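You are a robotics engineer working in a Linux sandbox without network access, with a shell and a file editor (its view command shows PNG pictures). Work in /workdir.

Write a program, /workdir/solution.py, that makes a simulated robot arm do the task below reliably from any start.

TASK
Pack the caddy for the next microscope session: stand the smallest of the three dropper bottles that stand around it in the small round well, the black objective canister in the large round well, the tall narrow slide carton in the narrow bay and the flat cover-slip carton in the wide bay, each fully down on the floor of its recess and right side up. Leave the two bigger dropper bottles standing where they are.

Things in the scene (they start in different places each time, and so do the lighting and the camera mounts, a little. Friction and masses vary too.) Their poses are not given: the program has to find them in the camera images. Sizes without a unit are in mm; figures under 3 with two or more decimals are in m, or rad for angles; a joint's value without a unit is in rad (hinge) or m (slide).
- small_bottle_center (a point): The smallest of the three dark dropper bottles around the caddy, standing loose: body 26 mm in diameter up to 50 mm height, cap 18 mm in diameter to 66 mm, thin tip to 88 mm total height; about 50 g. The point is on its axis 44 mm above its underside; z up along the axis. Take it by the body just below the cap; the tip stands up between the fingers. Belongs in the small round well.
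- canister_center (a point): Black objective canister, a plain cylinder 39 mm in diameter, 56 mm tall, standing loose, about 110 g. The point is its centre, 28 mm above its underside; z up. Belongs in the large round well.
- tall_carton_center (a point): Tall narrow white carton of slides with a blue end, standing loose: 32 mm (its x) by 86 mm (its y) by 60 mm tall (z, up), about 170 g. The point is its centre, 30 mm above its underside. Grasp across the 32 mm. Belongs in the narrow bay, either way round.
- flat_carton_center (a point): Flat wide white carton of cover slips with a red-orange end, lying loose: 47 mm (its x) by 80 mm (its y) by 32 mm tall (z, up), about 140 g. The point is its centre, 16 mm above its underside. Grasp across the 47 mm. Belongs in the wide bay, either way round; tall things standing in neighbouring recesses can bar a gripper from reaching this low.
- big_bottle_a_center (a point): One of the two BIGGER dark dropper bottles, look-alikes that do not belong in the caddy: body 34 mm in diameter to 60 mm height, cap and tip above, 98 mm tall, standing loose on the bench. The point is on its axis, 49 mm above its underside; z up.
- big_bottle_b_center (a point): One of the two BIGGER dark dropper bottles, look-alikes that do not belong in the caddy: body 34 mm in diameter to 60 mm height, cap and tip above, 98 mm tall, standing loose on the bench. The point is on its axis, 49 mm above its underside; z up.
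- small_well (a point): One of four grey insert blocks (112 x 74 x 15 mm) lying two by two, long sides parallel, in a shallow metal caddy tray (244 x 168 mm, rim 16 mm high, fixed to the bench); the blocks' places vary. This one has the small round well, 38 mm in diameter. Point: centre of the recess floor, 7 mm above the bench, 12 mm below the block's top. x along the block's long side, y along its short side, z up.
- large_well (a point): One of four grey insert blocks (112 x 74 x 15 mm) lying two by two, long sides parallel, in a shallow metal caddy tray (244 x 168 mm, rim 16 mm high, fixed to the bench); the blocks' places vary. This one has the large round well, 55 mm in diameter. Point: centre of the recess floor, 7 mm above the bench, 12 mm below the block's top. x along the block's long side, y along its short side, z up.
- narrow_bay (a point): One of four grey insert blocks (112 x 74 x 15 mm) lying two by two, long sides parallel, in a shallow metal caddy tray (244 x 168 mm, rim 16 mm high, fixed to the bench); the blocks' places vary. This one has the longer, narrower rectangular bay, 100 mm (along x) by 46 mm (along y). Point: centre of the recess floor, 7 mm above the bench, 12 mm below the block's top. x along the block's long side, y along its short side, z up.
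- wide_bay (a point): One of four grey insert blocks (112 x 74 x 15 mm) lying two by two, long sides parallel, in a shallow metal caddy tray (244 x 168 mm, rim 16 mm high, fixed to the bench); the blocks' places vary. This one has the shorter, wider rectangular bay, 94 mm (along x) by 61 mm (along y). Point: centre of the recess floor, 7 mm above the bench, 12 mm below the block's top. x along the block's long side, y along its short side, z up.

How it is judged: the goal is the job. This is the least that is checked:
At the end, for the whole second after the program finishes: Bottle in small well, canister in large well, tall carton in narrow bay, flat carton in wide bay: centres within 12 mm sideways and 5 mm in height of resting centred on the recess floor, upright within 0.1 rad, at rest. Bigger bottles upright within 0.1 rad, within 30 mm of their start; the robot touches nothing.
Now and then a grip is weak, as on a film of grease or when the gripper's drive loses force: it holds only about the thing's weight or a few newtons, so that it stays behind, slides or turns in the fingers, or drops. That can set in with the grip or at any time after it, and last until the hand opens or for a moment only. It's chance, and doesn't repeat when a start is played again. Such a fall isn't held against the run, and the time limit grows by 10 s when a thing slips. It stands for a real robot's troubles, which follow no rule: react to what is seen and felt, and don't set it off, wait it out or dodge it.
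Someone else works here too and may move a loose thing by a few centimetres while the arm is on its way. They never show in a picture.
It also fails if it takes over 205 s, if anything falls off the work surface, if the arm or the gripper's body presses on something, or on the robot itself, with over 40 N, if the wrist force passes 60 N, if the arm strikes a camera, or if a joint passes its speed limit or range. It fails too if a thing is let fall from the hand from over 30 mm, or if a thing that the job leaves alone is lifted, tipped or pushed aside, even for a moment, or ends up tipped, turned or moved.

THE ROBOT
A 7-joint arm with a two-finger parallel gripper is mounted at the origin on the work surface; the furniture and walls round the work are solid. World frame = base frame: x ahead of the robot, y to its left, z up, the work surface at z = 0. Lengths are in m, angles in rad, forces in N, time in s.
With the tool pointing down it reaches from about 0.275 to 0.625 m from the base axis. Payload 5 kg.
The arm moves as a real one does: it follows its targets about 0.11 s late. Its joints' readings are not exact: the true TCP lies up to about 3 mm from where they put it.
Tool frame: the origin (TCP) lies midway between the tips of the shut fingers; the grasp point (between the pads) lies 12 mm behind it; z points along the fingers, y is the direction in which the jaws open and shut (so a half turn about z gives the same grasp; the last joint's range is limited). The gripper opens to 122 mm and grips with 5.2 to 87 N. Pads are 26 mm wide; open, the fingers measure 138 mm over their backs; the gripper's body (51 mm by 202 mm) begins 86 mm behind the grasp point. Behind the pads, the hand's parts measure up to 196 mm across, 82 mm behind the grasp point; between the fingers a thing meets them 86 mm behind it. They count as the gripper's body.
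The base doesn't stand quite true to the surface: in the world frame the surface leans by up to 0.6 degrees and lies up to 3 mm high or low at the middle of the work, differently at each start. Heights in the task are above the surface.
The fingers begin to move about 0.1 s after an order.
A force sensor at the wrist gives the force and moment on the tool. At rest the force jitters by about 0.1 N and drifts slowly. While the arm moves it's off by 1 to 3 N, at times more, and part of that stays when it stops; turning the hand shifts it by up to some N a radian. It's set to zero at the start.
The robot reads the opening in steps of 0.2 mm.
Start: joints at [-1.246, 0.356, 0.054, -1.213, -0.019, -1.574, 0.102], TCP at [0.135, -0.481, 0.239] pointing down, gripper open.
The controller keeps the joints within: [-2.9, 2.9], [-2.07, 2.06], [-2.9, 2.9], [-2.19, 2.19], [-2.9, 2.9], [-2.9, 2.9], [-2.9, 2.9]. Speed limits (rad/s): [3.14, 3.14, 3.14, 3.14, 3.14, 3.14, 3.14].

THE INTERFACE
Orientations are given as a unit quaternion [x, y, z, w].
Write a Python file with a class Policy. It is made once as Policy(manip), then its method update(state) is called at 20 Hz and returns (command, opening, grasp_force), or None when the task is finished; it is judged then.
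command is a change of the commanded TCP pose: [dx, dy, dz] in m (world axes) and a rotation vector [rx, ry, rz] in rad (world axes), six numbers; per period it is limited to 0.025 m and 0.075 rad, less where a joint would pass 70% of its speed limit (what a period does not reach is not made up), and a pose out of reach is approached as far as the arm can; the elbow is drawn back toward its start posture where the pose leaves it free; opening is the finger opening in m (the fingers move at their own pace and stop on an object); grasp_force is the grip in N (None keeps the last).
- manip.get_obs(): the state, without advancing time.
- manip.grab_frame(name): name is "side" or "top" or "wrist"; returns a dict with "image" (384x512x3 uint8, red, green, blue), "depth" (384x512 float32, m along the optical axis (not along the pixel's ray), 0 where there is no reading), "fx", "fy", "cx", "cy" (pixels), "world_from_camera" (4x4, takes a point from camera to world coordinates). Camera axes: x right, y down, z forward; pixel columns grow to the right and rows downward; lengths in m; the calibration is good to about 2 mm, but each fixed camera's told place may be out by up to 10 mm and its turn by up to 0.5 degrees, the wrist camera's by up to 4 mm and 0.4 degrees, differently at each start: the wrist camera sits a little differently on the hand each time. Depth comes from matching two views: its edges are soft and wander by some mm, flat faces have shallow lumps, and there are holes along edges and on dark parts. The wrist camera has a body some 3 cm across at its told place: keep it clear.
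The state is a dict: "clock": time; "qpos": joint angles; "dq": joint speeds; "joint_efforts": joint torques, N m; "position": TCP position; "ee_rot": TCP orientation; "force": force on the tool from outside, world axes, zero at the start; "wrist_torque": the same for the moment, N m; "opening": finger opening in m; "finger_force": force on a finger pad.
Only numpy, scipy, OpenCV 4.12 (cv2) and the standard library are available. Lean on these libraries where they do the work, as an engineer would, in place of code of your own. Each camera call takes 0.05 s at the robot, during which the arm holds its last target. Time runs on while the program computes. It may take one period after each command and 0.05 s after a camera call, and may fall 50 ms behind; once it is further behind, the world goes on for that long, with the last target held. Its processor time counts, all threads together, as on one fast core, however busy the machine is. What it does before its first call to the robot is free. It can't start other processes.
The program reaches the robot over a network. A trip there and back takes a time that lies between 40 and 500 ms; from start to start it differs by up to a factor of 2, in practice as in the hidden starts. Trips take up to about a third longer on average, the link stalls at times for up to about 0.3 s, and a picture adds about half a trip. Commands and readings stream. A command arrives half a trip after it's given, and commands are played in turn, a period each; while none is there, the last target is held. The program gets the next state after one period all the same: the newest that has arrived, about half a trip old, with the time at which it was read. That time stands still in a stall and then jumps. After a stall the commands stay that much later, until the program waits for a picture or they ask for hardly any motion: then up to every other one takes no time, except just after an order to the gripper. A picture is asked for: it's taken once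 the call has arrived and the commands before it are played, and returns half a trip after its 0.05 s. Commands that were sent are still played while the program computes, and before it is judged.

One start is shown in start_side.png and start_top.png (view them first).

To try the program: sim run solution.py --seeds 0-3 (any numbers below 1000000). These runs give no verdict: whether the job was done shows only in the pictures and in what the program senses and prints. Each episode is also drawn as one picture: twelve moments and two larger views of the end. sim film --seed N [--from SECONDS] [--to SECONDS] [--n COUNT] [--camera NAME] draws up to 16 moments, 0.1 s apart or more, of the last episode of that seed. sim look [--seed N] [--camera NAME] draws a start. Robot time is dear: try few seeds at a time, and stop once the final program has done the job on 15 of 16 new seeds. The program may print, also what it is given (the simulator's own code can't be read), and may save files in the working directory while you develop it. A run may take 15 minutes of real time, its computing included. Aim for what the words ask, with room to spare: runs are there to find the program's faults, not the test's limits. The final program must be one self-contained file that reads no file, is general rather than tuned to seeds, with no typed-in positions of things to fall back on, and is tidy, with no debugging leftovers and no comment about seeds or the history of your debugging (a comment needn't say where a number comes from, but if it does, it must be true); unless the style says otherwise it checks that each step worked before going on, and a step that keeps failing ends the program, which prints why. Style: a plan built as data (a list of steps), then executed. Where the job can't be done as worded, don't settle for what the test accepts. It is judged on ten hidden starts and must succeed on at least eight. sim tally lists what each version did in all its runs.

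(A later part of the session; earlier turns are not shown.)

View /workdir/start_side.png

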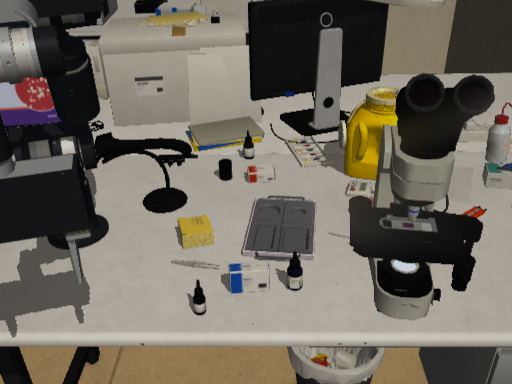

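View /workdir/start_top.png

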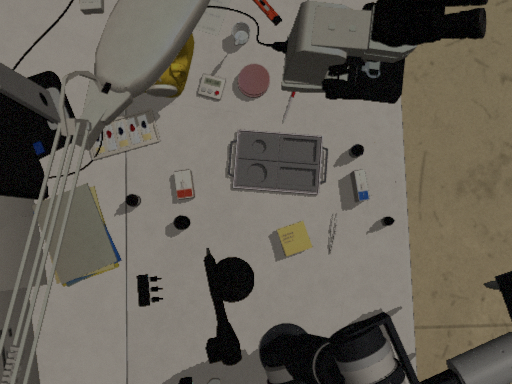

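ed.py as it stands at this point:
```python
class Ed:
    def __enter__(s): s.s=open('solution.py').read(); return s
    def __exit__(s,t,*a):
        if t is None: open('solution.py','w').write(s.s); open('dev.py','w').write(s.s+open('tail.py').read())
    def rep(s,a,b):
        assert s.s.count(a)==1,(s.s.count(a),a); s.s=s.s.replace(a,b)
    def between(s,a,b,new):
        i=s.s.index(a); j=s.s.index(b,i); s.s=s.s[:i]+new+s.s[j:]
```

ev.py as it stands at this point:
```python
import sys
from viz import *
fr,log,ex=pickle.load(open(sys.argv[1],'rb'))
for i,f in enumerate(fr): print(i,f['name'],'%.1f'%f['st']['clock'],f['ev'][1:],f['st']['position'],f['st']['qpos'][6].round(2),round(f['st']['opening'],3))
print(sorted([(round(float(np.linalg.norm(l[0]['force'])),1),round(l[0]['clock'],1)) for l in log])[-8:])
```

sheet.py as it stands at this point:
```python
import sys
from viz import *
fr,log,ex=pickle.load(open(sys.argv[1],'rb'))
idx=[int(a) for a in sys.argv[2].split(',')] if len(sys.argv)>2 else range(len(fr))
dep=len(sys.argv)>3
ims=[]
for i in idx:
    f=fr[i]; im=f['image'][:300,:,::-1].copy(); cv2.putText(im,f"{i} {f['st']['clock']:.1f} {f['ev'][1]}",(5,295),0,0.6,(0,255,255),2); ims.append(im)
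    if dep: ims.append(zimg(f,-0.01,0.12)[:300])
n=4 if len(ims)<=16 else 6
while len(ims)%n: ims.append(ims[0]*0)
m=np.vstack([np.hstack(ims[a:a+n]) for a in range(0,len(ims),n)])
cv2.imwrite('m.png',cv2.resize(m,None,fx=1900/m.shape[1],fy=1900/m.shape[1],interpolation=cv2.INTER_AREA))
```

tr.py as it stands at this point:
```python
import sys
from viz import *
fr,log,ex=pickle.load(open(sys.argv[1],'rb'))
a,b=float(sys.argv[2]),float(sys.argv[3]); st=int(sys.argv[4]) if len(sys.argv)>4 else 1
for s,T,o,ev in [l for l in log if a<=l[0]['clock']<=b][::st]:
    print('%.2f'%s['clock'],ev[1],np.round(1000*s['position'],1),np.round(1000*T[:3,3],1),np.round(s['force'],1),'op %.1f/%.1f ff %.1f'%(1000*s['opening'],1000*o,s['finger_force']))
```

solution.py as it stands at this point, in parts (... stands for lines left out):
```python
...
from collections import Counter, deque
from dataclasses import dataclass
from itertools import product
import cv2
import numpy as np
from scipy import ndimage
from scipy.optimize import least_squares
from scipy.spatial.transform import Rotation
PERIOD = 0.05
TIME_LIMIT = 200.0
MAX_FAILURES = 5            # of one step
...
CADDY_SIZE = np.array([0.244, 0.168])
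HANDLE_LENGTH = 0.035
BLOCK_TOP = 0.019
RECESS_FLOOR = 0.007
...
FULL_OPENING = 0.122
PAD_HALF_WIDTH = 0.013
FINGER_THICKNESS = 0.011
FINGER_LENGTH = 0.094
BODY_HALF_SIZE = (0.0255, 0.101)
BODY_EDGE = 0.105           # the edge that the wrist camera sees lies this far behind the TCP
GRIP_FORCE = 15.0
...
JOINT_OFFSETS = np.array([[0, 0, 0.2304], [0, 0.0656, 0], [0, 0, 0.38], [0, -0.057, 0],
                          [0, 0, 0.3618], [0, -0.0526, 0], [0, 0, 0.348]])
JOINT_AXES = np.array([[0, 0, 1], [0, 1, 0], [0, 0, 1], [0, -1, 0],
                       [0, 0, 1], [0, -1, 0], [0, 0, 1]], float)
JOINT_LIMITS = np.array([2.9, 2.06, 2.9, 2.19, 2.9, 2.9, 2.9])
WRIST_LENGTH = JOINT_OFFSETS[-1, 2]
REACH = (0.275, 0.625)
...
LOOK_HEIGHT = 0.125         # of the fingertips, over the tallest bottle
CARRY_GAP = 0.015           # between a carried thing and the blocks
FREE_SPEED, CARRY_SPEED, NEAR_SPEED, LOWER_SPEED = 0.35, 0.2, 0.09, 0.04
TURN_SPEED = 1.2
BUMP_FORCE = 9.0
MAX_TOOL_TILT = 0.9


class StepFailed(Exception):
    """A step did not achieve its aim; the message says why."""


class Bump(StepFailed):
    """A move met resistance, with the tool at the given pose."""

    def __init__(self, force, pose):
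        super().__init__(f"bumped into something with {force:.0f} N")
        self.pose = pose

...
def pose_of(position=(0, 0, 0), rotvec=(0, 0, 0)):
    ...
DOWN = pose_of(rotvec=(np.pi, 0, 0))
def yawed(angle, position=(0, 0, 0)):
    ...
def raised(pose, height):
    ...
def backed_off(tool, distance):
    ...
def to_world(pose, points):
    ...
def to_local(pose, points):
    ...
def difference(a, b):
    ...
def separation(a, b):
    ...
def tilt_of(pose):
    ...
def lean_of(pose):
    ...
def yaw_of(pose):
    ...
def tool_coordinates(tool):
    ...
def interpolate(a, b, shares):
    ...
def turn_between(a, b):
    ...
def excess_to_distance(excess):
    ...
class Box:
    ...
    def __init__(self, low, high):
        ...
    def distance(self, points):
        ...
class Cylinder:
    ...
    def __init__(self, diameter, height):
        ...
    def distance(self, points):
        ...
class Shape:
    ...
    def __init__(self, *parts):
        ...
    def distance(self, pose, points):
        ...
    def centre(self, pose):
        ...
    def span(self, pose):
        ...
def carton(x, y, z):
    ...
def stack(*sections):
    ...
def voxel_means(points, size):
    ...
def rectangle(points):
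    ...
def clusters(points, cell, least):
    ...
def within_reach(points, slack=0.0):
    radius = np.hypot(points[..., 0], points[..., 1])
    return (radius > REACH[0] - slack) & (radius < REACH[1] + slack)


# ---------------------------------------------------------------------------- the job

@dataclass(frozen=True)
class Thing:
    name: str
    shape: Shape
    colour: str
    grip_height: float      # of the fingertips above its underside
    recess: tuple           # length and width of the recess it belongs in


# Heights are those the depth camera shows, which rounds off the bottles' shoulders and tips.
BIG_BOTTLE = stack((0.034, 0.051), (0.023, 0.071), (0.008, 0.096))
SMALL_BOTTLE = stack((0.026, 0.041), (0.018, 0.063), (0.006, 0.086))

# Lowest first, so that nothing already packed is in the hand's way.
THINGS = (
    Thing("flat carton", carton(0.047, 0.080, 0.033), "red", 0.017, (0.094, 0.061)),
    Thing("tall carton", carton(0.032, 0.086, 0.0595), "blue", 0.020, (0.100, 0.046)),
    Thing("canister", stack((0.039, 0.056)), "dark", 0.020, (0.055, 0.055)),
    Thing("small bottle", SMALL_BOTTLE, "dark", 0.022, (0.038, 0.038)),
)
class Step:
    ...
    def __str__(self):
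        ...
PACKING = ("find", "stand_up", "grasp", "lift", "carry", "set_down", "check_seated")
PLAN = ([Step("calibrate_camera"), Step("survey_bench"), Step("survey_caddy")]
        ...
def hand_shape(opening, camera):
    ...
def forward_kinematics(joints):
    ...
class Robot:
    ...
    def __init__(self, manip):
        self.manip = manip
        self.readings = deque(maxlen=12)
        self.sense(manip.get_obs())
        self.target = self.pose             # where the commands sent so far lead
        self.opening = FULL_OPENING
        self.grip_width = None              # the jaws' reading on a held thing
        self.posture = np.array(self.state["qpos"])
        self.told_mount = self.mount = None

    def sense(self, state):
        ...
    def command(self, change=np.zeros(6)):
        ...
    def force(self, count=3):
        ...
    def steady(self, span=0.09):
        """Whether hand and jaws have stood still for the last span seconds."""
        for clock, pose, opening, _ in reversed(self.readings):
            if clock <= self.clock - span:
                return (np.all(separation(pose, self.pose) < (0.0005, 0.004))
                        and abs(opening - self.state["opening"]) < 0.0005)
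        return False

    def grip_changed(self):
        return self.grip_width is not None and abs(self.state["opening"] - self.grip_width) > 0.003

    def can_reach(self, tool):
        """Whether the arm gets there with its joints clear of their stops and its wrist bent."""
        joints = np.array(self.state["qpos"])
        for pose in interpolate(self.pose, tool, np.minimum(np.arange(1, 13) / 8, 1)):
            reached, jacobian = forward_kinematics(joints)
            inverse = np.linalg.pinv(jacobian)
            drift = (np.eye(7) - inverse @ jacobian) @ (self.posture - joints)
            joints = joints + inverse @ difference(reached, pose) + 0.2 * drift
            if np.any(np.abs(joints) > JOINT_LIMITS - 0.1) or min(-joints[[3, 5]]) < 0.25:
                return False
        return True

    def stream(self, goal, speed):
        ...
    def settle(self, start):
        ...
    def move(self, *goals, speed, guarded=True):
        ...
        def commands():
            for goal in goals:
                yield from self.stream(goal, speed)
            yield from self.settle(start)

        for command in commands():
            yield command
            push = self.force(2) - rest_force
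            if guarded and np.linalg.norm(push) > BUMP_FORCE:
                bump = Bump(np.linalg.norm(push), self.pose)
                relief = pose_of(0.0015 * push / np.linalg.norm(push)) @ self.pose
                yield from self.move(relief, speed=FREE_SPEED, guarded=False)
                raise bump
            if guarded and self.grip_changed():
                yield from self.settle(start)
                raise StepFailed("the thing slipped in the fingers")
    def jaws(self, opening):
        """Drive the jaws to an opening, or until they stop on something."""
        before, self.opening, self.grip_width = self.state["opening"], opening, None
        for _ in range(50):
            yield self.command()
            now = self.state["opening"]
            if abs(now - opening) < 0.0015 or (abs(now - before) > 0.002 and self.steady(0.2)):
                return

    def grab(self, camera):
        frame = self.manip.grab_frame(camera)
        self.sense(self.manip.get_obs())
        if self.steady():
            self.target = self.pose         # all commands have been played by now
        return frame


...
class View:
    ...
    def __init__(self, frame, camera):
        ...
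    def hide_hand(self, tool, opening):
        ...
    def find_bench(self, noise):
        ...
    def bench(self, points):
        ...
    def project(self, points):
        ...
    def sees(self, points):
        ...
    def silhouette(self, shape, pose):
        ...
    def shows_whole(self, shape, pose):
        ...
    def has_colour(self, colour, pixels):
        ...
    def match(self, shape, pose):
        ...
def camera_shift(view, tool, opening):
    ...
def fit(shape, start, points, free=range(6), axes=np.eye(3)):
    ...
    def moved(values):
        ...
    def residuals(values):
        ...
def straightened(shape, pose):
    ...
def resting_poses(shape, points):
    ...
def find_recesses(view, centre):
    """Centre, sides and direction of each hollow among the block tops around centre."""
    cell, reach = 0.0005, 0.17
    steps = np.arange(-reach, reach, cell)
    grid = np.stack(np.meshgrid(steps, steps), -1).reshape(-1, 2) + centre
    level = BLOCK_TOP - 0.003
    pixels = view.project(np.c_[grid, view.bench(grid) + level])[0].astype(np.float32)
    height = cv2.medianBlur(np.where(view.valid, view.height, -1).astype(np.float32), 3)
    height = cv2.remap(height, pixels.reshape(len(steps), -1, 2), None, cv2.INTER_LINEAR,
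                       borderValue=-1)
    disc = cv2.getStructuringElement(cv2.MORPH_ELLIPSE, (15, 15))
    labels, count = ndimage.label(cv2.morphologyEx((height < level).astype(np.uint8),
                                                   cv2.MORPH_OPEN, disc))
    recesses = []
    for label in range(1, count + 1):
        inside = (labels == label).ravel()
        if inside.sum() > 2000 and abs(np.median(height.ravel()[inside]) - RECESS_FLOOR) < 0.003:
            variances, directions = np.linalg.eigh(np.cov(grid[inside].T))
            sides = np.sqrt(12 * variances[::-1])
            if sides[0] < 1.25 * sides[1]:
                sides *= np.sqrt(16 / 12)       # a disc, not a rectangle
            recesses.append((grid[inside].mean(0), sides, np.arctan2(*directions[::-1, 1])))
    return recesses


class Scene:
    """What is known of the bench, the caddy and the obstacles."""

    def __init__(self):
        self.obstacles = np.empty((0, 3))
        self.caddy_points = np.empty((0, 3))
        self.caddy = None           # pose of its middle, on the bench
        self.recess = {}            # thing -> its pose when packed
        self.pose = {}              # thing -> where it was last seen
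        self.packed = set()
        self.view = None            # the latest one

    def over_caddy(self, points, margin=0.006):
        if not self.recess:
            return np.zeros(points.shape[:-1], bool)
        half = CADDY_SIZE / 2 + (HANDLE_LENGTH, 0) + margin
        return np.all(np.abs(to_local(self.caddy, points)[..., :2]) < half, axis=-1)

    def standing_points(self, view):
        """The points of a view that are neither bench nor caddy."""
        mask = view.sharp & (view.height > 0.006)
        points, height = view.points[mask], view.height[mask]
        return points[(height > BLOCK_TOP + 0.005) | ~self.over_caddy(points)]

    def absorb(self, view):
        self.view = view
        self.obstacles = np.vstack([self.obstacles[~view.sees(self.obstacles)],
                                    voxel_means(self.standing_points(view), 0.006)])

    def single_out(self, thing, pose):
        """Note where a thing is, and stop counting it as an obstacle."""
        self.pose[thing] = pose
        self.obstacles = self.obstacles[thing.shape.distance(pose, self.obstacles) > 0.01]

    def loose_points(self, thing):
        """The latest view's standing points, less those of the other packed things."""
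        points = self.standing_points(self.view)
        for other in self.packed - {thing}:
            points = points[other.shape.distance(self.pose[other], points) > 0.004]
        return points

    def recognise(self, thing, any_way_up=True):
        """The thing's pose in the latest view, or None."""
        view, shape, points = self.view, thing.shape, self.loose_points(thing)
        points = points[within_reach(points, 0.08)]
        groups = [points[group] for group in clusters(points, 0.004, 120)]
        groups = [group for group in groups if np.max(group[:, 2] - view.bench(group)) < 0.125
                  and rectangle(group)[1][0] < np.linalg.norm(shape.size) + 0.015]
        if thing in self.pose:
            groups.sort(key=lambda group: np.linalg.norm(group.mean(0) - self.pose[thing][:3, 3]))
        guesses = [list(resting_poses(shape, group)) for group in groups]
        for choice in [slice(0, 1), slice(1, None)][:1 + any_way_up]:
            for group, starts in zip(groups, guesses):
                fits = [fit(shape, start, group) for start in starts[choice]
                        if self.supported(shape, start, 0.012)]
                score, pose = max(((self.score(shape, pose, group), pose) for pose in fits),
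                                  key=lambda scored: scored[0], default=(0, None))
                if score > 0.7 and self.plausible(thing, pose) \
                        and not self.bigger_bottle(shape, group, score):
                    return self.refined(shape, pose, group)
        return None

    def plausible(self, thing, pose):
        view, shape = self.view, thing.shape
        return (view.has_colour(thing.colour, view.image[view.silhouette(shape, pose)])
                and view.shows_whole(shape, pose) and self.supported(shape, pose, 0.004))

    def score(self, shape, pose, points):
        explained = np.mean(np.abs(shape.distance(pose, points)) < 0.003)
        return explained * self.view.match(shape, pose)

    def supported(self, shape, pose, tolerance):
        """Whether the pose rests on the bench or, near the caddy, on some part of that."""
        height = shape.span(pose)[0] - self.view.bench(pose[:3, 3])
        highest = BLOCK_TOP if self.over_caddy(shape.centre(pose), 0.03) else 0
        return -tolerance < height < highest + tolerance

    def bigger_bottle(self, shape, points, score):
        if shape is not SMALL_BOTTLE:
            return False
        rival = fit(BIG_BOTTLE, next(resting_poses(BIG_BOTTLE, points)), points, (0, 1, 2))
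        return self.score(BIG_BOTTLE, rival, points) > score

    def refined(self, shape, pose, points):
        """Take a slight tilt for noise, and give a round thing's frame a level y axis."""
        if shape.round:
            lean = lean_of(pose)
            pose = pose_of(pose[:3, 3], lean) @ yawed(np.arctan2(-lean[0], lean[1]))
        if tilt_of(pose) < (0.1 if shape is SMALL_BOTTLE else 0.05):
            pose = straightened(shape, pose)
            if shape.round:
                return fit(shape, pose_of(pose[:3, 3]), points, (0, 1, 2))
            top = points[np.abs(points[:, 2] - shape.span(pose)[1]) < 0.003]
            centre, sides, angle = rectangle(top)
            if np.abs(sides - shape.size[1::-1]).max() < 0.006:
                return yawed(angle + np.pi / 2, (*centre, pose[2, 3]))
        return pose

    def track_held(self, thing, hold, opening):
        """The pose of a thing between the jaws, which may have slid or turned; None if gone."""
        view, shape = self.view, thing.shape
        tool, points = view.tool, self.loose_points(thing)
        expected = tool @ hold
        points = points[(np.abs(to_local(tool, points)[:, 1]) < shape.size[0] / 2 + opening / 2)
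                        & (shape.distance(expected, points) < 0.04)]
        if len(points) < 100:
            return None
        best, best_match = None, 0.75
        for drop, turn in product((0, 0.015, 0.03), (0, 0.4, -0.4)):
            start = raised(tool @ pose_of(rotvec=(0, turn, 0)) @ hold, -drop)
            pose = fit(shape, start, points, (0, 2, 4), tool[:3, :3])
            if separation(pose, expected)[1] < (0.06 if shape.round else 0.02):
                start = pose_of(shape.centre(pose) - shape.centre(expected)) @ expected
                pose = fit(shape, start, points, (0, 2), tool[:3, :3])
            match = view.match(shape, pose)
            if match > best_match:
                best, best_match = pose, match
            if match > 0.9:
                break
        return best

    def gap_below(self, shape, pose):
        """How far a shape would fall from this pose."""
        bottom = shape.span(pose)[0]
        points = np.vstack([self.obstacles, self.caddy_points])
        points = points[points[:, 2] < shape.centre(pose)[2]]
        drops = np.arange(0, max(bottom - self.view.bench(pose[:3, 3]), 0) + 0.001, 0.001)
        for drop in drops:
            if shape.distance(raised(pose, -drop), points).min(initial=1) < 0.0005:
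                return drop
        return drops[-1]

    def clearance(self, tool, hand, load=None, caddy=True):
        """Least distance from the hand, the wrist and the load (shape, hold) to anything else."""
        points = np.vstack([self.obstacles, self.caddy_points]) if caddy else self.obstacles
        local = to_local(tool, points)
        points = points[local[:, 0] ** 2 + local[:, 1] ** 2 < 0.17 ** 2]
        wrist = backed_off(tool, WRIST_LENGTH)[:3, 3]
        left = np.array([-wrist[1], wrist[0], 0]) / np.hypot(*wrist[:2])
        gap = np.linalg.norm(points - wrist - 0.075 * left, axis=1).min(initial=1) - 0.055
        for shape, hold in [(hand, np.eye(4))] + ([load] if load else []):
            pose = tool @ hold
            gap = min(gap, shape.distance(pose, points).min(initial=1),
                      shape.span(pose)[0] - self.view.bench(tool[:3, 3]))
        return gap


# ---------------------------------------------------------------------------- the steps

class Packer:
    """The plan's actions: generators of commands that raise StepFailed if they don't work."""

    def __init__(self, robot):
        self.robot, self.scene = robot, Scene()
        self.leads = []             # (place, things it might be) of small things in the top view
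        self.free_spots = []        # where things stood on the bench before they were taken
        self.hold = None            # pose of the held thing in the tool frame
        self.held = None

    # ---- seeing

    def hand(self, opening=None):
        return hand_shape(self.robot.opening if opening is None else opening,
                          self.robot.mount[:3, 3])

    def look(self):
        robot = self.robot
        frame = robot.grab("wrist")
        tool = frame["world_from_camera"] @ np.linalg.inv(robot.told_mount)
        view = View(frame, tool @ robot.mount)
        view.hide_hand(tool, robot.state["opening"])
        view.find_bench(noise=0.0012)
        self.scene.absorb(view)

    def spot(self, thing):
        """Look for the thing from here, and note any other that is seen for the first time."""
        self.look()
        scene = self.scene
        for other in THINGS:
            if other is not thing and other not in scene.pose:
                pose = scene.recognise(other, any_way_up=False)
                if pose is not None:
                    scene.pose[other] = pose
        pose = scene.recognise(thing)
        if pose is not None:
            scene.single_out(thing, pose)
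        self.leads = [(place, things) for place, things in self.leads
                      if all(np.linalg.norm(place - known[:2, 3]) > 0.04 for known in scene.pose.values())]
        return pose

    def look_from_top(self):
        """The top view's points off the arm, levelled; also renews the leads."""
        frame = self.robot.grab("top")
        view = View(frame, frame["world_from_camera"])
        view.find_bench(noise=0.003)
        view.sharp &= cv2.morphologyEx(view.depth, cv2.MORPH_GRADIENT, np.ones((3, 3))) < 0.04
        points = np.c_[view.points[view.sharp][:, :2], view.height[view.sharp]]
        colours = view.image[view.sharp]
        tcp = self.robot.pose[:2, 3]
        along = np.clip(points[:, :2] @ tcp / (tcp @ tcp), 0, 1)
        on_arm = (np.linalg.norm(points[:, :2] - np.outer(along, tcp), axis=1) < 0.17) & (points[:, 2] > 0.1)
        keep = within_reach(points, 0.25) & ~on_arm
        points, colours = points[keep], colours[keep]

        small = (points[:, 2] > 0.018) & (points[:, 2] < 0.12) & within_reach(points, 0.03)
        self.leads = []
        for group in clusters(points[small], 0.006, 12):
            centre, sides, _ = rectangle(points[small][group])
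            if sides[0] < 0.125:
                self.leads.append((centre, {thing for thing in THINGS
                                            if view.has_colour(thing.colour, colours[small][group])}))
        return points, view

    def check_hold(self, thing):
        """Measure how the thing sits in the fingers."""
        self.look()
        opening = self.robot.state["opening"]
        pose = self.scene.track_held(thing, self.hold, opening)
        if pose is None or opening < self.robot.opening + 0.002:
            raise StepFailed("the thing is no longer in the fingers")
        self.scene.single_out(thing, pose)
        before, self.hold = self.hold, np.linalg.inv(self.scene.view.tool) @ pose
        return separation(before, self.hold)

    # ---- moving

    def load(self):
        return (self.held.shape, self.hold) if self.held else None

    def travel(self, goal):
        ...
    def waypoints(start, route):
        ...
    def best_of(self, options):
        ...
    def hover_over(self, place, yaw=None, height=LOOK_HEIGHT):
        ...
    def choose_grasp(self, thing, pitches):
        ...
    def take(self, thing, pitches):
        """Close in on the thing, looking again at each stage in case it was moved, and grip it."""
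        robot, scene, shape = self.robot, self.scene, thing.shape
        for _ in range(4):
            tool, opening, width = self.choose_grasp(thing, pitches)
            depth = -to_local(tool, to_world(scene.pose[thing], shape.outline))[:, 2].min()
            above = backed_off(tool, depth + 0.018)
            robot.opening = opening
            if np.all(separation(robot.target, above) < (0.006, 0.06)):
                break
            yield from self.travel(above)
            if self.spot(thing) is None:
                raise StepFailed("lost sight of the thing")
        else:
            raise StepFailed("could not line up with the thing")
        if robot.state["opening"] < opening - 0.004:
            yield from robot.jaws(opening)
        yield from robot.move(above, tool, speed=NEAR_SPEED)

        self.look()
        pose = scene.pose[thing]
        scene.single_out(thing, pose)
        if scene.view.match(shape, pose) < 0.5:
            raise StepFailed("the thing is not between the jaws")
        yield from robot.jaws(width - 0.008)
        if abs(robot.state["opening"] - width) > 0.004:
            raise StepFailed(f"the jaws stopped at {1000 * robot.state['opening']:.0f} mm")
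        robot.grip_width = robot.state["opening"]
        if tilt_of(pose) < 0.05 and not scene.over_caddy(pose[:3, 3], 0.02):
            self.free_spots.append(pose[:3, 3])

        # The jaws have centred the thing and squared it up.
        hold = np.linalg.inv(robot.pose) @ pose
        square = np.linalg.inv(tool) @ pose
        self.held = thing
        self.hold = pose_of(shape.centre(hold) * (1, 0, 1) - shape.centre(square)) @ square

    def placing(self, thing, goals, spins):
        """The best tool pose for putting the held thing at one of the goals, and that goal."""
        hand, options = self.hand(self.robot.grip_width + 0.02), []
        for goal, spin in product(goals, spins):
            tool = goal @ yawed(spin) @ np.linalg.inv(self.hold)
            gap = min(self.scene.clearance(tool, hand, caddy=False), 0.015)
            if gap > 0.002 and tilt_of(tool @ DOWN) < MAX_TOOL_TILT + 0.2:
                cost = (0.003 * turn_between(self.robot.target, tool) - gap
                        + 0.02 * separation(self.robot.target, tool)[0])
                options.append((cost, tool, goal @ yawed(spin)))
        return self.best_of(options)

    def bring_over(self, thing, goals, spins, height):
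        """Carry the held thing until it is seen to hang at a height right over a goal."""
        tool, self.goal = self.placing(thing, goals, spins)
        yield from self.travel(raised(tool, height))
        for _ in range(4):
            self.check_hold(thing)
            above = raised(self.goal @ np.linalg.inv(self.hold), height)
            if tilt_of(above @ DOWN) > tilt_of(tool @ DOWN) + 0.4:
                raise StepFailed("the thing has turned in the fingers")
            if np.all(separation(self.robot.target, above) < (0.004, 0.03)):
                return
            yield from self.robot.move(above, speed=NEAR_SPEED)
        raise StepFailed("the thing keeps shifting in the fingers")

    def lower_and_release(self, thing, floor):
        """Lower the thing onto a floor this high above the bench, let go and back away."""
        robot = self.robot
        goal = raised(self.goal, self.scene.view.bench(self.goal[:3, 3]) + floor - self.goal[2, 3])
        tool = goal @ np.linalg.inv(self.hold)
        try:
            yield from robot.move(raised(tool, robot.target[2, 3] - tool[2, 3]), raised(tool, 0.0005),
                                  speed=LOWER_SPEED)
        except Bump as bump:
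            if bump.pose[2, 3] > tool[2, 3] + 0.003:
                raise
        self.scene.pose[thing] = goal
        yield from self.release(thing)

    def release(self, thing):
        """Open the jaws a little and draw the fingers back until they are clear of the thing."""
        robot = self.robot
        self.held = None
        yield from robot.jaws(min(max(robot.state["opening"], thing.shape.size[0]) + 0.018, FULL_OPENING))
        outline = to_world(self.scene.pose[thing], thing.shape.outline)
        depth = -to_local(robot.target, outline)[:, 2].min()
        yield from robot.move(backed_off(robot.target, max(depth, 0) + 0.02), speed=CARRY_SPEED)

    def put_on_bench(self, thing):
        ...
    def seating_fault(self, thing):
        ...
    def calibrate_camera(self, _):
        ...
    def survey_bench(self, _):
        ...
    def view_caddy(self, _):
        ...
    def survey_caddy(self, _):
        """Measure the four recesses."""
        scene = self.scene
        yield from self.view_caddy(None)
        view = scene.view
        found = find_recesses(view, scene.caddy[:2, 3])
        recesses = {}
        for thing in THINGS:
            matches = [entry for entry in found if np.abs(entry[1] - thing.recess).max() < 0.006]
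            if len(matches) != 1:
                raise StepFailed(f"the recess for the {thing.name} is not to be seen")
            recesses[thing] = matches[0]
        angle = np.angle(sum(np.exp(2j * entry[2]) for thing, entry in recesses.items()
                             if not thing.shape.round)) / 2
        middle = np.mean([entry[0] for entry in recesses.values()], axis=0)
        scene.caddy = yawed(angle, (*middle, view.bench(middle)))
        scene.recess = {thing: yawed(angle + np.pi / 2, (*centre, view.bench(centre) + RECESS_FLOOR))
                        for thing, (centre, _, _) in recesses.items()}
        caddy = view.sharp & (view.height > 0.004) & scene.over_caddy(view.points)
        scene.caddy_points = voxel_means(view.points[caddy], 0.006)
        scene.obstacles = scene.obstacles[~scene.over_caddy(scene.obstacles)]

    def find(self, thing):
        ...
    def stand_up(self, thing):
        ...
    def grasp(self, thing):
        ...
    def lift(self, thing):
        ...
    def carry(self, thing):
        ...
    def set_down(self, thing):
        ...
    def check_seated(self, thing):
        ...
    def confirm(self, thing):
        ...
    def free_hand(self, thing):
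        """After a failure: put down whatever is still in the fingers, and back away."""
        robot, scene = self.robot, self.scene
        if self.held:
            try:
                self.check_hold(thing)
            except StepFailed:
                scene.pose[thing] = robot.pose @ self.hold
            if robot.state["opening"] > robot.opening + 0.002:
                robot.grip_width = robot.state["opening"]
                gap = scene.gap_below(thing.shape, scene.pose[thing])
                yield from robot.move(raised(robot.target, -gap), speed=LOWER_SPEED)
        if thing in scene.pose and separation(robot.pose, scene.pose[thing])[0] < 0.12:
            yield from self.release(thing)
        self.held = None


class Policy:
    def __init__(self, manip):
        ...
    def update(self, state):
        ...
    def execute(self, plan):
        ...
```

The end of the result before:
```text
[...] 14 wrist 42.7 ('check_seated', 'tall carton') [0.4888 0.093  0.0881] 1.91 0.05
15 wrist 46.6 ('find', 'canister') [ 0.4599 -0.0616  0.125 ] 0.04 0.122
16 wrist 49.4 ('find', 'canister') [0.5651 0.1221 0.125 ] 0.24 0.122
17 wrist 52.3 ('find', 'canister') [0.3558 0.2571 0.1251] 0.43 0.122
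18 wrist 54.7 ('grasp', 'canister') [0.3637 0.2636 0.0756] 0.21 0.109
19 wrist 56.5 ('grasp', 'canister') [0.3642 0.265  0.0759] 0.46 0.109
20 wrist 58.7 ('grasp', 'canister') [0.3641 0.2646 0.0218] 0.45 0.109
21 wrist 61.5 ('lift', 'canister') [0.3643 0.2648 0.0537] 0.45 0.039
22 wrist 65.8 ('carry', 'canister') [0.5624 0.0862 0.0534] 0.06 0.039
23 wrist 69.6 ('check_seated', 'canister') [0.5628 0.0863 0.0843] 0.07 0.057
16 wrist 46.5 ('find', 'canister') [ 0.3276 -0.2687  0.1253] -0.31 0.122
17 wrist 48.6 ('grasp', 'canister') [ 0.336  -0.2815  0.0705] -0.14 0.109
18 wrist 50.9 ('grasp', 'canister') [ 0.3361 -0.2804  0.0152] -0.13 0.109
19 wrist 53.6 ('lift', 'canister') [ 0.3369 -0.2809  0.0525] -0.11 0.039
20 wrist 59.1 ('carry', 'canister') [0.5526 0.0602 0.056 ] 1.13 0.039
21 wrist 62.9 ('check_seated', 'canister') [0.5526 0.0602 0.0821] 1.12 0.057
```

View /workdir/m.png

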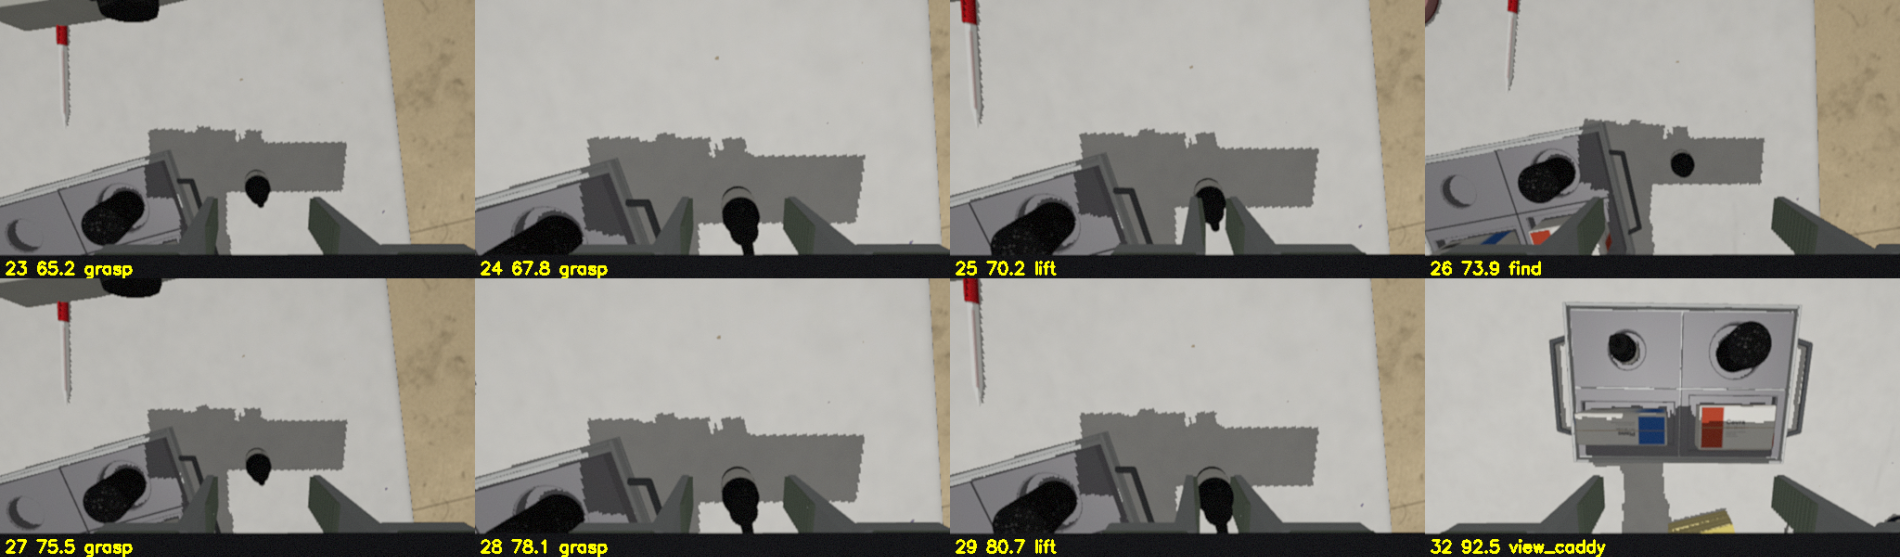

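```bash
cd /workdir; python3 - <<'E'
from ed import Ed
with Ed() as e:
    e.rep('''class Bump(StepFailed):''','''class Slip(StepFailed):
    """The grip weakened or the jaws moved during a move."""


class Bump(StepFailed):''')
    e.rep('''        self.grip_width = None              # the jaws' reading on a held thing
''','''        self.grip = None                    # opening and finger force on a held thing
''')
    e.between('    def grip_changed(self):','    def can_reach','''    def holds_something(self):
        return self.state["opening"] > self.opening + 0.0015 and self.state["finger_force"] > 0.05

    def watch_grip(self):
        self.grip = self.state["opening"], self.state["finger_force"]

    def grip_changed(self):
        return self.grip is not None and (abs(self.state["opening"] - self.grip[0]) > 0.002
                                          or self.state["finger_force"] < self.grip[1] - GRIP_FORCE / 3)

''')
    e.rep('raise StepFailed("the thing slipped in the fingers")','raise Slip("the grip gave way")')
    e.rep('before, self.opening, self.grip_width = ','before, self.opening, self.grip = ')
    e.rep('''        if self.steady():
            self.target = self.pose         # all commands have been played by now
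''','''        velocity = forward_kinematics(self.state["qpos"])[1] @ self.state["dq"]
        if np.linalg.norm(velocity[:3]) < 0.005 and np.linalg.norm(velocity[3:]) < 0.03:
            self.target = self.pose         # all commands have been played by now
''')
    e.between('        self.look()\n        opening = self.robot.state["opening"]','    # ---- moving','''        robot, shape, before = self.robot, thing.shape, self.hold
        self.look()
        pose = self.scene.track_held(thing, before, robot.state["opening"])
        if pose is None or not robot.holds_something():
            raise StepFailed("the thing is no longer in the fingers")
        robot.watch_grip()
        self.scene.single_out(thing, pose)
        self.hold = np.linalg.inv(self.scene.view.tool) @ pose
        slide, turn = shape.centre(self.hold) - shape.centre(before), separation(before, self.hold)[1]
        if abs(slide[0]) < 0.003 and turn < 0.01:
            self.hold[0, 3] = before[0, 3]      # the view from above, before the grasp, was better
        return np.linalg.norm(slide), turn

''')
    e.rep('''        robot.grip_width = robot.state["opening"]
        if tilt_of(pose)''','''        robot.watch_grip()
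        if tilt_of(pose)''')
    e.rep('self.hand(self.robot.grip_width + 0.02)','self.hand(self.robot.state["opening"] + 0.02)')
    e.between('    def bring_over','    def lower_and_release','''    def bring_over(self, thing, goals, spins, height):
        """Carry the held thing until it is seen to hang at a height right over a goal."""
        robot, scene = self.robot, self.scene
        tool, self.goal = self.placing(thing, goals, spins)
        for _ in range(6):
            above = raised(self.goal @ np.linalg.inv(self.hold), height)
            if separation(raised(tool, height), above)[1] > 0.4:
                raise StepFailed("the thing has turned in the fingers")
            if np.all(separation(robot.target, above) < (0.004, 0.03)):
                return
            try:
                yield from self.travel(above)
            except Slip as slip:
                print(f"{robot.clock:.1f} s: {slip} on the {thing.name}")
            slide, _ = self.check_hold(thing)
            if slide > 0.006 and scene.gap_below(thing.shape, scene.pose[thing]) < 0.004:
                raise StepFailed("the thing has slid down through the fingers")
        raise StepFailed("the thing keeps shifting in the fingers")

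''')
    e.rep('raised(tool, 0.0005)','raised(tool, 0.0008)')
    e.rep('''            if robot.state["opening"] > robot.opening + 0.002:
                robot.grip_width = robot.state["opening"]
''','''            robot.grip = None
            if robot.holds_something():
''')
    e.rep('''        self.held = None

    # ---- seeing''','''        self.held = None
        self.goal = None            # the pose it is being brought to

    # ---- seeing''')
    e.rep('''        scene.obstacles = scene.obstacles[~scene.over_caddy(scene.obstacles)]
''','''        scene.obstacles = scene.obstacles[~scene.over_caddy(scene.obstacles)]
        self.leads = [lead for lead in self.leads if not scene.over_caddy(np.r_[lead[0], 0])]
''')
    e.rep('if sides[0] < 0.125:','if sides[0] < 0.125 and within_reach(centre, 0.005):')
E
cat > topple.py <<'E'

_TOP={'tall carton':1,'canister':1,'small bottle':1}
_carry=Packer.carry
def _tc(self,th):
    if _TOP.pop(th.name,0):
        r=self.robot; pose=self.scene.pose[th]; c=th.shape.centre(pose)
        # lean it inward/outward at random and let go just above the bench
        ax=pose[:3,1]*np.sign(pose[0,1]) if not th.shape.round else r.pose[:3,1]
        ax=ax*np.random.default_rng(int(abs(c[0])*1e5)).choice([-1,1])
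        tgt=pose_of(c,ax*0.75)@pose_of(-c)@pose
        tgt=raised(tgt,self.scene.view.bench(c)+0.002-th.shape.span(tgt)[0])
        tool=tgt@np.linalg.inv(self.hold)
        print('TOPPLE',th.name,'top toward',tgt[:3,2], 'reach',r.can_reach(tool),self.scene.clearance(tool,self.hand(0.1)))
        yield from r.move(raised(tool,0.03),tool,speed=0.1)
        self.scene.pose[th]=tgt; self.held=None
        yield from r.jaws(0.1)
        yield from r.move(backed_off(r.target,0.07),speed=0.15)
        raise StepFailed('toppled on purpose')
    yield from _carry(self,th)
Packer.carry=_tc
PLAN[:]=[s for s in PLAN if s.thing is None or s.thing.name!='flat carton']
E
cat dev.py topple.py > dev2.py; sim run dev2.py --seeds 5
```

```text
seed 5: ran (112.97 s, 1.63 s of it while the program computed)
  peaks (forces smoothed over 0.04 s; joint_speed as a share of its limit): {'wrist_N': 57.49, 'joint_speed': 0.44}
  printed:
    0.9 > survey_caddy 
    5.2 > find tall carton
    8.1 > grasp tall carton
       hold[6] d [ 0.  -0.   0.3] turn 0.000 c [ 0.6 -0.  -9.8] match 0.99 op 29.9 ff 14.9
    TOPPLE tall carton top toward [0.0501 0.6796 0.7318] reach True -0.013966959906803269
    20.6 s: carry (tall carton) failed: bumped into something with 15 N
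    21.6 s: freeing the hand failed: bumped into something with 18 N
    24.2 s: freeing the hand failed: bumped into something with 11 N
    25.9 > find tall carton
       hold[10] d [0.  0.  0.1] turn 0.000 c [ 5.8  0.  -6. ] match 0.98 op 85.7 ff 15.0
    38.2 s: stand_up (tall carton) failed: the hand has no room or reach there
       hold[11] d [ 0. -0.  0.] turn 0.000 c [ 5.8 -0.  -6. ] match 0.98 op 85.7 ff 15.0
    42.8 > find tall carton
    55.7 s: stand_up (tall carton) failed: the grip gave way
    59.2 > find tall carton
       hold[19] d [0.  0.  0.2] turn 0.000 c [ 5.3  0.  -5.9] match 0.98 op 85.7 ff 15.0
    72.5 s: stand_up (tall carton) failed: the hand has no room or reach there
       hold[20] d [0.  0.  0.1] turn 0.000 c [ 5.3  0.  -5.7] match 0.98 op 85.7 ff 15.0
    77.2 > find tall carton
    87.8 s: stand_up (tall carton) failed: bumped into something with 10 N
    89.6 s: freeing the hand failed: bumped into something with 9 N
    92.1 > find tall carton
       hold[26] d [ 0.  -0.   0.2] turn 0.000 c [ 5.6 -0.  -6.1] match 0.99 op 85.7 ff 15.0
    106.7 s: stand_up (tall carton) failed: the hand has no room or reach there
       hold[27] d [0. 0. 0.] turn 0.000 c [ 5.6 -0.  -6. ] match 0.98 op 85.7 ff 15.0
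    Giving up: stand_up (tall carton) keeps failing.
    saved data/r2202042.pkl
seed 5 drawn, picture: /workdir/pics/film_12_5.png
1 run
```

```bash
cd /workdir; python3 ev.py data/r2202042.pkl; python3 sheet.py data/r2202042.pkl 6,7,8,9,10,11,12,13,14,15,16,17,21,22,23,24; sim film --seed 5 --from 16 --to 60 --n 16; python3 tr.py data/r2202042.pkl 85.5 92 3;python3 tr.py data/r2202042.pkl 53 56 3
```

View /workdir/m.png

```text
0 wrist 0.4 ('calibrate_camera', None) [ 0.1363 -0.4809  0.2362] 0.1 0.122
1 top 0.9 ('survey_bench', None) [ 0.1363 -0.4809  0.2362] 0.1 0.122
2 wrist 5.2 ('view_caddy', None) [0.4563 0.0297 0.1273] 0.29 0.122
3 wrist 8.1 ('find', 'tall carton') [ 0.4213 -0.2157  0.125 ] -0.15 0.122
4 wrist 9.9 ('grasp', 'tall carton') [ 0.4366 -0.2233  0.0739] -0.34 0.102
5 wrist 12.3 ('grasp', 'tall carton') [ 0.4345 -0.2254  0.0162] -0.32 0.072
6 wrist 15.0 ('lift', 'tall carton') [ 0.4348 -0.2255  0.0524] -0.32 0.03
7 wrist 28.5 ('find', 'tall carton') [ 0.4181 -0.2164  0.1246] -0.17 0.122
8 wrist 32.9 ('stand_up', 'tall carton') [ 0.4336 -0.2661  0.0518] 0.89 0.122
9 wrist 35.4 ('stand_up', 'tall carton') [ 0.4365 -0.2246  0.0118] 0.88 0.122
10 wrist 38.2 ('lift', 'tall carton') [ 0.4371 -0.2243  0.0496] 0.92 0.086
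11 wrist 38.7 ('lift', 'tall carton') [ 0.4367 -0.2247  0.0493] 0.92 0.086
12 wrist 46.4 ('find', 'tall carton') [ 0.4195 -0.2219  0.1246] -0.1 0.122
13 wrist 51.0 ('stand_up', 'tall carton') [ 0.4333 -0.2647  0.051 ] 0.9 0.122
14 wrist 53.3 ('stand_up', 'tall carton') [ 0.4359 -0.224   0.0117] 0.88 0.122
15 wrist 56.2 ('lift', 'tall carton') [ 0.4362 -0.2236  0.0487] 0.92 0.078
16 wrist 62.8 ('find', 'tall carton') [ 0.4187 -0.221   0.125 ] -0.1 0.122
17 wrist 67.5 ('stand_up', 'tall carton') [ 0.4292 -0.2699  0.0513] 0.91 0.122
18 wrist 69.8 ('stand_up', 'tall carton') [ 0.4329 -0.2265  0.0117] 0.89 0.122
19 wrist 72.5 ('lift', 'tall carton') [ 0.4328 -0.2266  0.0486] 0.92 0.086
20 wrist 73.0 ('lift', 'tall carton') [ 0.4329 -0.2267  0.0489] 0.92 0.086
21 wrist 80.9 ('find', 'tall carton') [ 0.4154 -0.2238  0.1247] -0.1 0.122
22 wrist 86.0 ('stand_up', 'tall carton') [ 0.426  -0.2669  0.0511] 0.89 0.122
23 wrist 96.6 ('find', 'tall carton') [ 0.4127 -0.2226  0.1247] -0.1 0.122
24 wrist 101.6 ('stand_up', 'tall carton') [ 0.427  -0.2669  0.0511] 0.89 0.122
25 wrist 104.0 ('stand_up', 'tall carton') [ 0.4322 -0.225   0.0116] 0.89 0.122
26 wrist 106.7 ('lift', 'tall carton') [ 0.4323 -0.2247  0.0488] 0.93 0.086
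27 wrist 107.2 ('lift', 'tall carton') [ 0.4324 -0.2248  0.0491] 0.93 0.086
[(57.0, 21.6), (57.3, 21.1), (57.3, 21.3), (57.3, 21.3), (57.3, 21.4), (57.3, 21.5), (57.4, 21.4), (57.5, 21.4)]
picture: /workdir/pics/part_0_5.png
86.11 stand_up [ 425.8 -267.3   51.1] [ 426.4 -265.8   51.7] [ 0.5 -1.   0.1] op 122.0/122.0 ff 0.0
86.30 stand_up [ 425.6 -267.6   51.2] [ 427.  -263.8   51.7] [ 0.6 -1.2  0.2] op 122.0/122.0 ff 0.0
86.45 stand_up [ 425.6 -267.5   51.2] [ 427.4 -259.6   47.4] [ 0.8 -1.3  0.2] op 122.0/122.0 ff 0.0
86.61 stand_up [ 426.1 -265.9   51.4] [ 428.1 -252.    39.6] [ 0.3 -0.9 -0.2] op 122.0/122.0 ff 0.0
86.76 stand_up [ 426.8 -263.9   51.2] [ 428.9 -242.8   30.2] [ 0.2 -1.5  0.2] op 122.0/122.0 ff 0.0
86.89 stand_up [ 426.8 -261.2   48. ] [ 429.7 -233.9   21.2] [ 0.5 -1.4  0.2] op 122.0/122.0 ff 0.0
87.06 stand_up [ 426.1 -255.4   39.8] [ 430.3 -227.2   14.3] [ 0.8 -1.6  0.4] op 122.0/122.0 ff 0.0
87.19 stand_up [ 427.1 -247.6   32. ] [ 430.5 -224.6   11.6] [ 0.9 -1.4  0.1] op 122.0/122.0 ff 0.0
87.36 stand_up [ 429.4 -235.7   22.3] [ 430.5 -224.6   11.6] [-0.6 -1.9  0.4] op 122.0/122.0 ff 0.0
87.47 stand_up [ 430.8 -228.1   17.1] [ 430.5 -224.6   11.6] [ 1.2 -2.3  5. ] op 122.0/122.0 ff 2.0
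87.63 stand_up [ 429.9 -220.5   16.4] [ 430.5 -223.3   13.9] [-0.3 -2.  14.8] op 122.0/122.0 ff 5.5
87.79 stand_up [ 429.8 -220.3   16.2] [ 430.4 -220.8   18.1] [-0.4 -1.9 15.7] op 122.0/122.0 ff 5.8
87.95 stand_up [ 429.7 -220.3   16.2] [ 430.2 -223.1   20.4] [-0.3 -1.9 15.8] op 122.0/122.0 ff 5.9
88.11 stand_up [ 429.8 -220.4   16.3] [ 429.5 -232.6   29.9] [-0.8 -2.1 12.6] op 122.0/122.0 ff 4.8
88.25 stand_up [ 430.7 -219.2   17. ] [ 428.9 -240.4   37.7] [-0.4 -1.8  6.7] op 122.0/122.0 ff 2.5
88.41 stand_up [ 431.3 -218.6   18.1] [ 429.5 -233.4   30.3] [ 0.5 -0.4 -0.6] op 122.0/122.0 ff 0.0
88.56 stand_up [ 431.1 -226.9   26.8] [ 430.3 -223.9   20.4] [ 0.6 -1.  -0.3] op 122.0/122.0 ff 0.0
88.71 stand_up [ 430.3 -240.2   38.3] [ 430.6 -219.2   15.5] [ 0.9 -2.   1. ] op 122.0/122.0 ff 0.0
88.86 stand_up [ 426.4 -243.2   35.2] [ 430.6 -219.2   15.5] [ 0.  -3.5  0.8] op 122.0/122.0 ff 0.0
89.01 stand_up [ 428.9 -229.8   24.5] [ 430.6 -219.2   15.5] [ 0.2 -1.5  0.1] op 122.0/122.0 ff 0.0
89.15 stand_up [ 430.  -215.9   20.1] [ 430.6 -219.2   15.5] [ 0.5 -0.8 12.5] op 122.0/122.0 ff 5.0
89.30 stand_up [ 433.3 -214.8   15.9] [ 430.6 -219.2   15.5] [-2.1 -2.7 -1.4] op 122.0/122.0 ff 0.0
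89.46 stand_up [ 431.5 -217.8   15.6] [ 430.6 -219.2   15.5] [ 0.2 -1.2  0.1] op 122.0/122.0 ff 0.0
89.60 stand_up [ 431.1 -218.4   15.3] [ 430.6 -219.2   15.5] [ 0.  -1.1  0.1] op 122.0/122.0 ff 0.0
89.76 stand_up [ 430.9 -218.4   15.1] [ 430.3 -224.2   20.5] [ 0.3 -0.9  0.3] op 122.0/122.0 ff 0.0
89.91 stand_up [ 430.9 -217.9   14.9] [ 429.4 -235.9   32.2] [ 0.1 -1.2  0.3] op 122.0/122.0 ff 0.1
90.05 stand_up [ 431.1 -217.4   14.9] [ 428.4 -249.3   45.7] [ 1.1 -0.6  0.3] op 122.0/122.0 ff 0.0
90.20 stand_up [ 429.3 -223.7   18.8] [ 427.6 -259.4   55.7] [-0.3 -1.3 -0.4] op 122.0/122.0 ff 0.0
90.33 stand_up [ 429.1 -234.5   29.8] [ 427.4 -261.8   58.1] [ 0.3 -1.4 -0.5] op 122.0/122.0 ff 0.0
90.49 stand_up [ 428.  -248.5   43.3] [ 427.4 -261.8   58.1] [-0.2 -2.7 -0.3] op 122.0/122.0 ff 0.0
90.66 stand_up [ 427.1 -259.6   54.4] [ 427.4 -261.8   58.1] [ 0.4 -1.4  0.6] op 122.0/122.0 ff 0.0
90.81 stand_up [ 425.8 -263.9   57.4] [ 427.4 -261.8   58.1] [ 0.6 -1.  -0.1] op 122.0/122.0 ff 0.0
90.95 stand_up [ 425.2 -265.    57.7] [ 427.4 -261.8   58.1] [ 0.4 -1.3  0.1] op 122.0/122.0 ff 0.0
91.08 stand_up [ 425.6 -264.4   57.7] [ 427.4 -261.8   58.1] [ 0.2 -1.2 -0. ] op 122.0/122.0 ff 0.0
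91.23 stand_up [ 426.7 -262.8   57.8] [ 427.4 -261.8   58.1] [-0.  -1.2 -0. ] op 122.0/122.0 ff 0.0
91.40 stand_up [ 428.1 -260.6   57.9] [ 427.4 -261.8   58.1] [ 0.2 -0.9 -0.3] op 122.0/122.0 ff 0.0
91.52 stand_up [ 429.2 -258.8   57.9] [ 427.4 -261.8   58.1] [ 0.7 -1.1  0.1] op 122.0/122.0 ff 0.0
91.70 stand_up [ 428.8 -259.5   57.9] [ 427.4 -261.8   58.1] [ 0.4 -1.5  0.1] op 122.0/122.0 ff 0.0
91.85 stand_up [ 428.  -260.9   57.9] [ 427.4 -261.8   58.1] [ 0.5 -0.9 -0.1] op 122.0/122.0 ff 0.0
92.00 stand_up [ 427.7 -261.6   58.1] [ 427.4 -261.8   58.1] [ 0.3 -1.2 -0.1] op 122.0/122.0 ff 0.0
53.38 stand_up [ 435.9 -224.    11.7] [ 435.9 -224.    11.7] [ 0.5 -1.2  0.5] op 122.0/78.0 ff 0.0
53.53 stand_up [ 436.  -224.    11.8] [ 435.9 -224.    11.7] [ 0.5 -1.2  0.5] op 122.0/78.0 ff 0.0
53.67 stand_up [ 436.  -224.    11.8] [ 435.9 -224.    11.7] [ 0.4 -1.2  0.6] op 122.0/78.0 ff 0.0
53.81 stand_up [ 436.  -223.9   11.8] [ 435.9 -224.    11.7] [ 0.5 -1.1  0.7] op 113.3/78.0 ff 0.0
53.97 stand_up [ 436.  -223.8   11.7] [ 435.9 -224.    11.7] [ 1.3 -1.   0.1] op 89.1/78.0 ff 0.1
54.00 stand_up [ 436.2 -223.9   11.7] [ 435.9 -224.    11.7] [ 0.4 -2.1  1. ] op 85.7/78.0 ff 15.0
54.27 lift [ 436.1 -224.    11.7] [ 435.9 -224.    12.3] [ 0.6 -1.3  0.3] op 85.7/78.0 ff 9.6
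54.43 lift [ 436.1 -224.    11.7] [ 435.9 -224.    20. ] [ 0.5 -1.3  0.4] op 85.7/78.0 ff 9.6
54.57 lift [ 436.1 -224.    11.8] [ 435.9 -224.    32.3] [ 0.5 -1.4  0.3] op 85.7/78.0 ff 9.6
54.73 lift [ 436.  -223.9   11.8] [ 435.9 -224.    43.6] [ 0.5 -1.5  0.4] op 85.7/78.0 ff 9.6
54.84 lift [ 436.  -223.9   11.8] [ 435.9 -224.    48.6] [ 0.5 -1.4  0.5] op 85.7/78.0 ff 9.6
55.02 lift [ 436.6 -224.5   14. ] [ 435.9 -224.    48.6] [ 0.7 -1.3 -0.8] op 85.7/78.0 ff 9.6
55.18 lift [ 434.5 -223.7   24.6] [ 435.9 -224.    48.6] [ 0.1 -1.1 -1.2] op 85.5/78.0 ff 9.6
55.33 lift [ 435.3 -223.6   37.7] [ 435.9 -224.    48.6] [ 0.4 -1.5  0.1] op 80.0/78.0 ff 0.0
55.48 lift [ 435.8 -223.9   46.6] [ 435.9 -224.    48.6] [ 0.7 -1.1  0.3] op 78.0/78.0 ff 0.0
55.63 lift [ 435.9 -223.8   48.4] [ 435.9 -224.    48.6] [ 0.3 -1.4  0.1] op 78.0/78.0 ff 0.0
```

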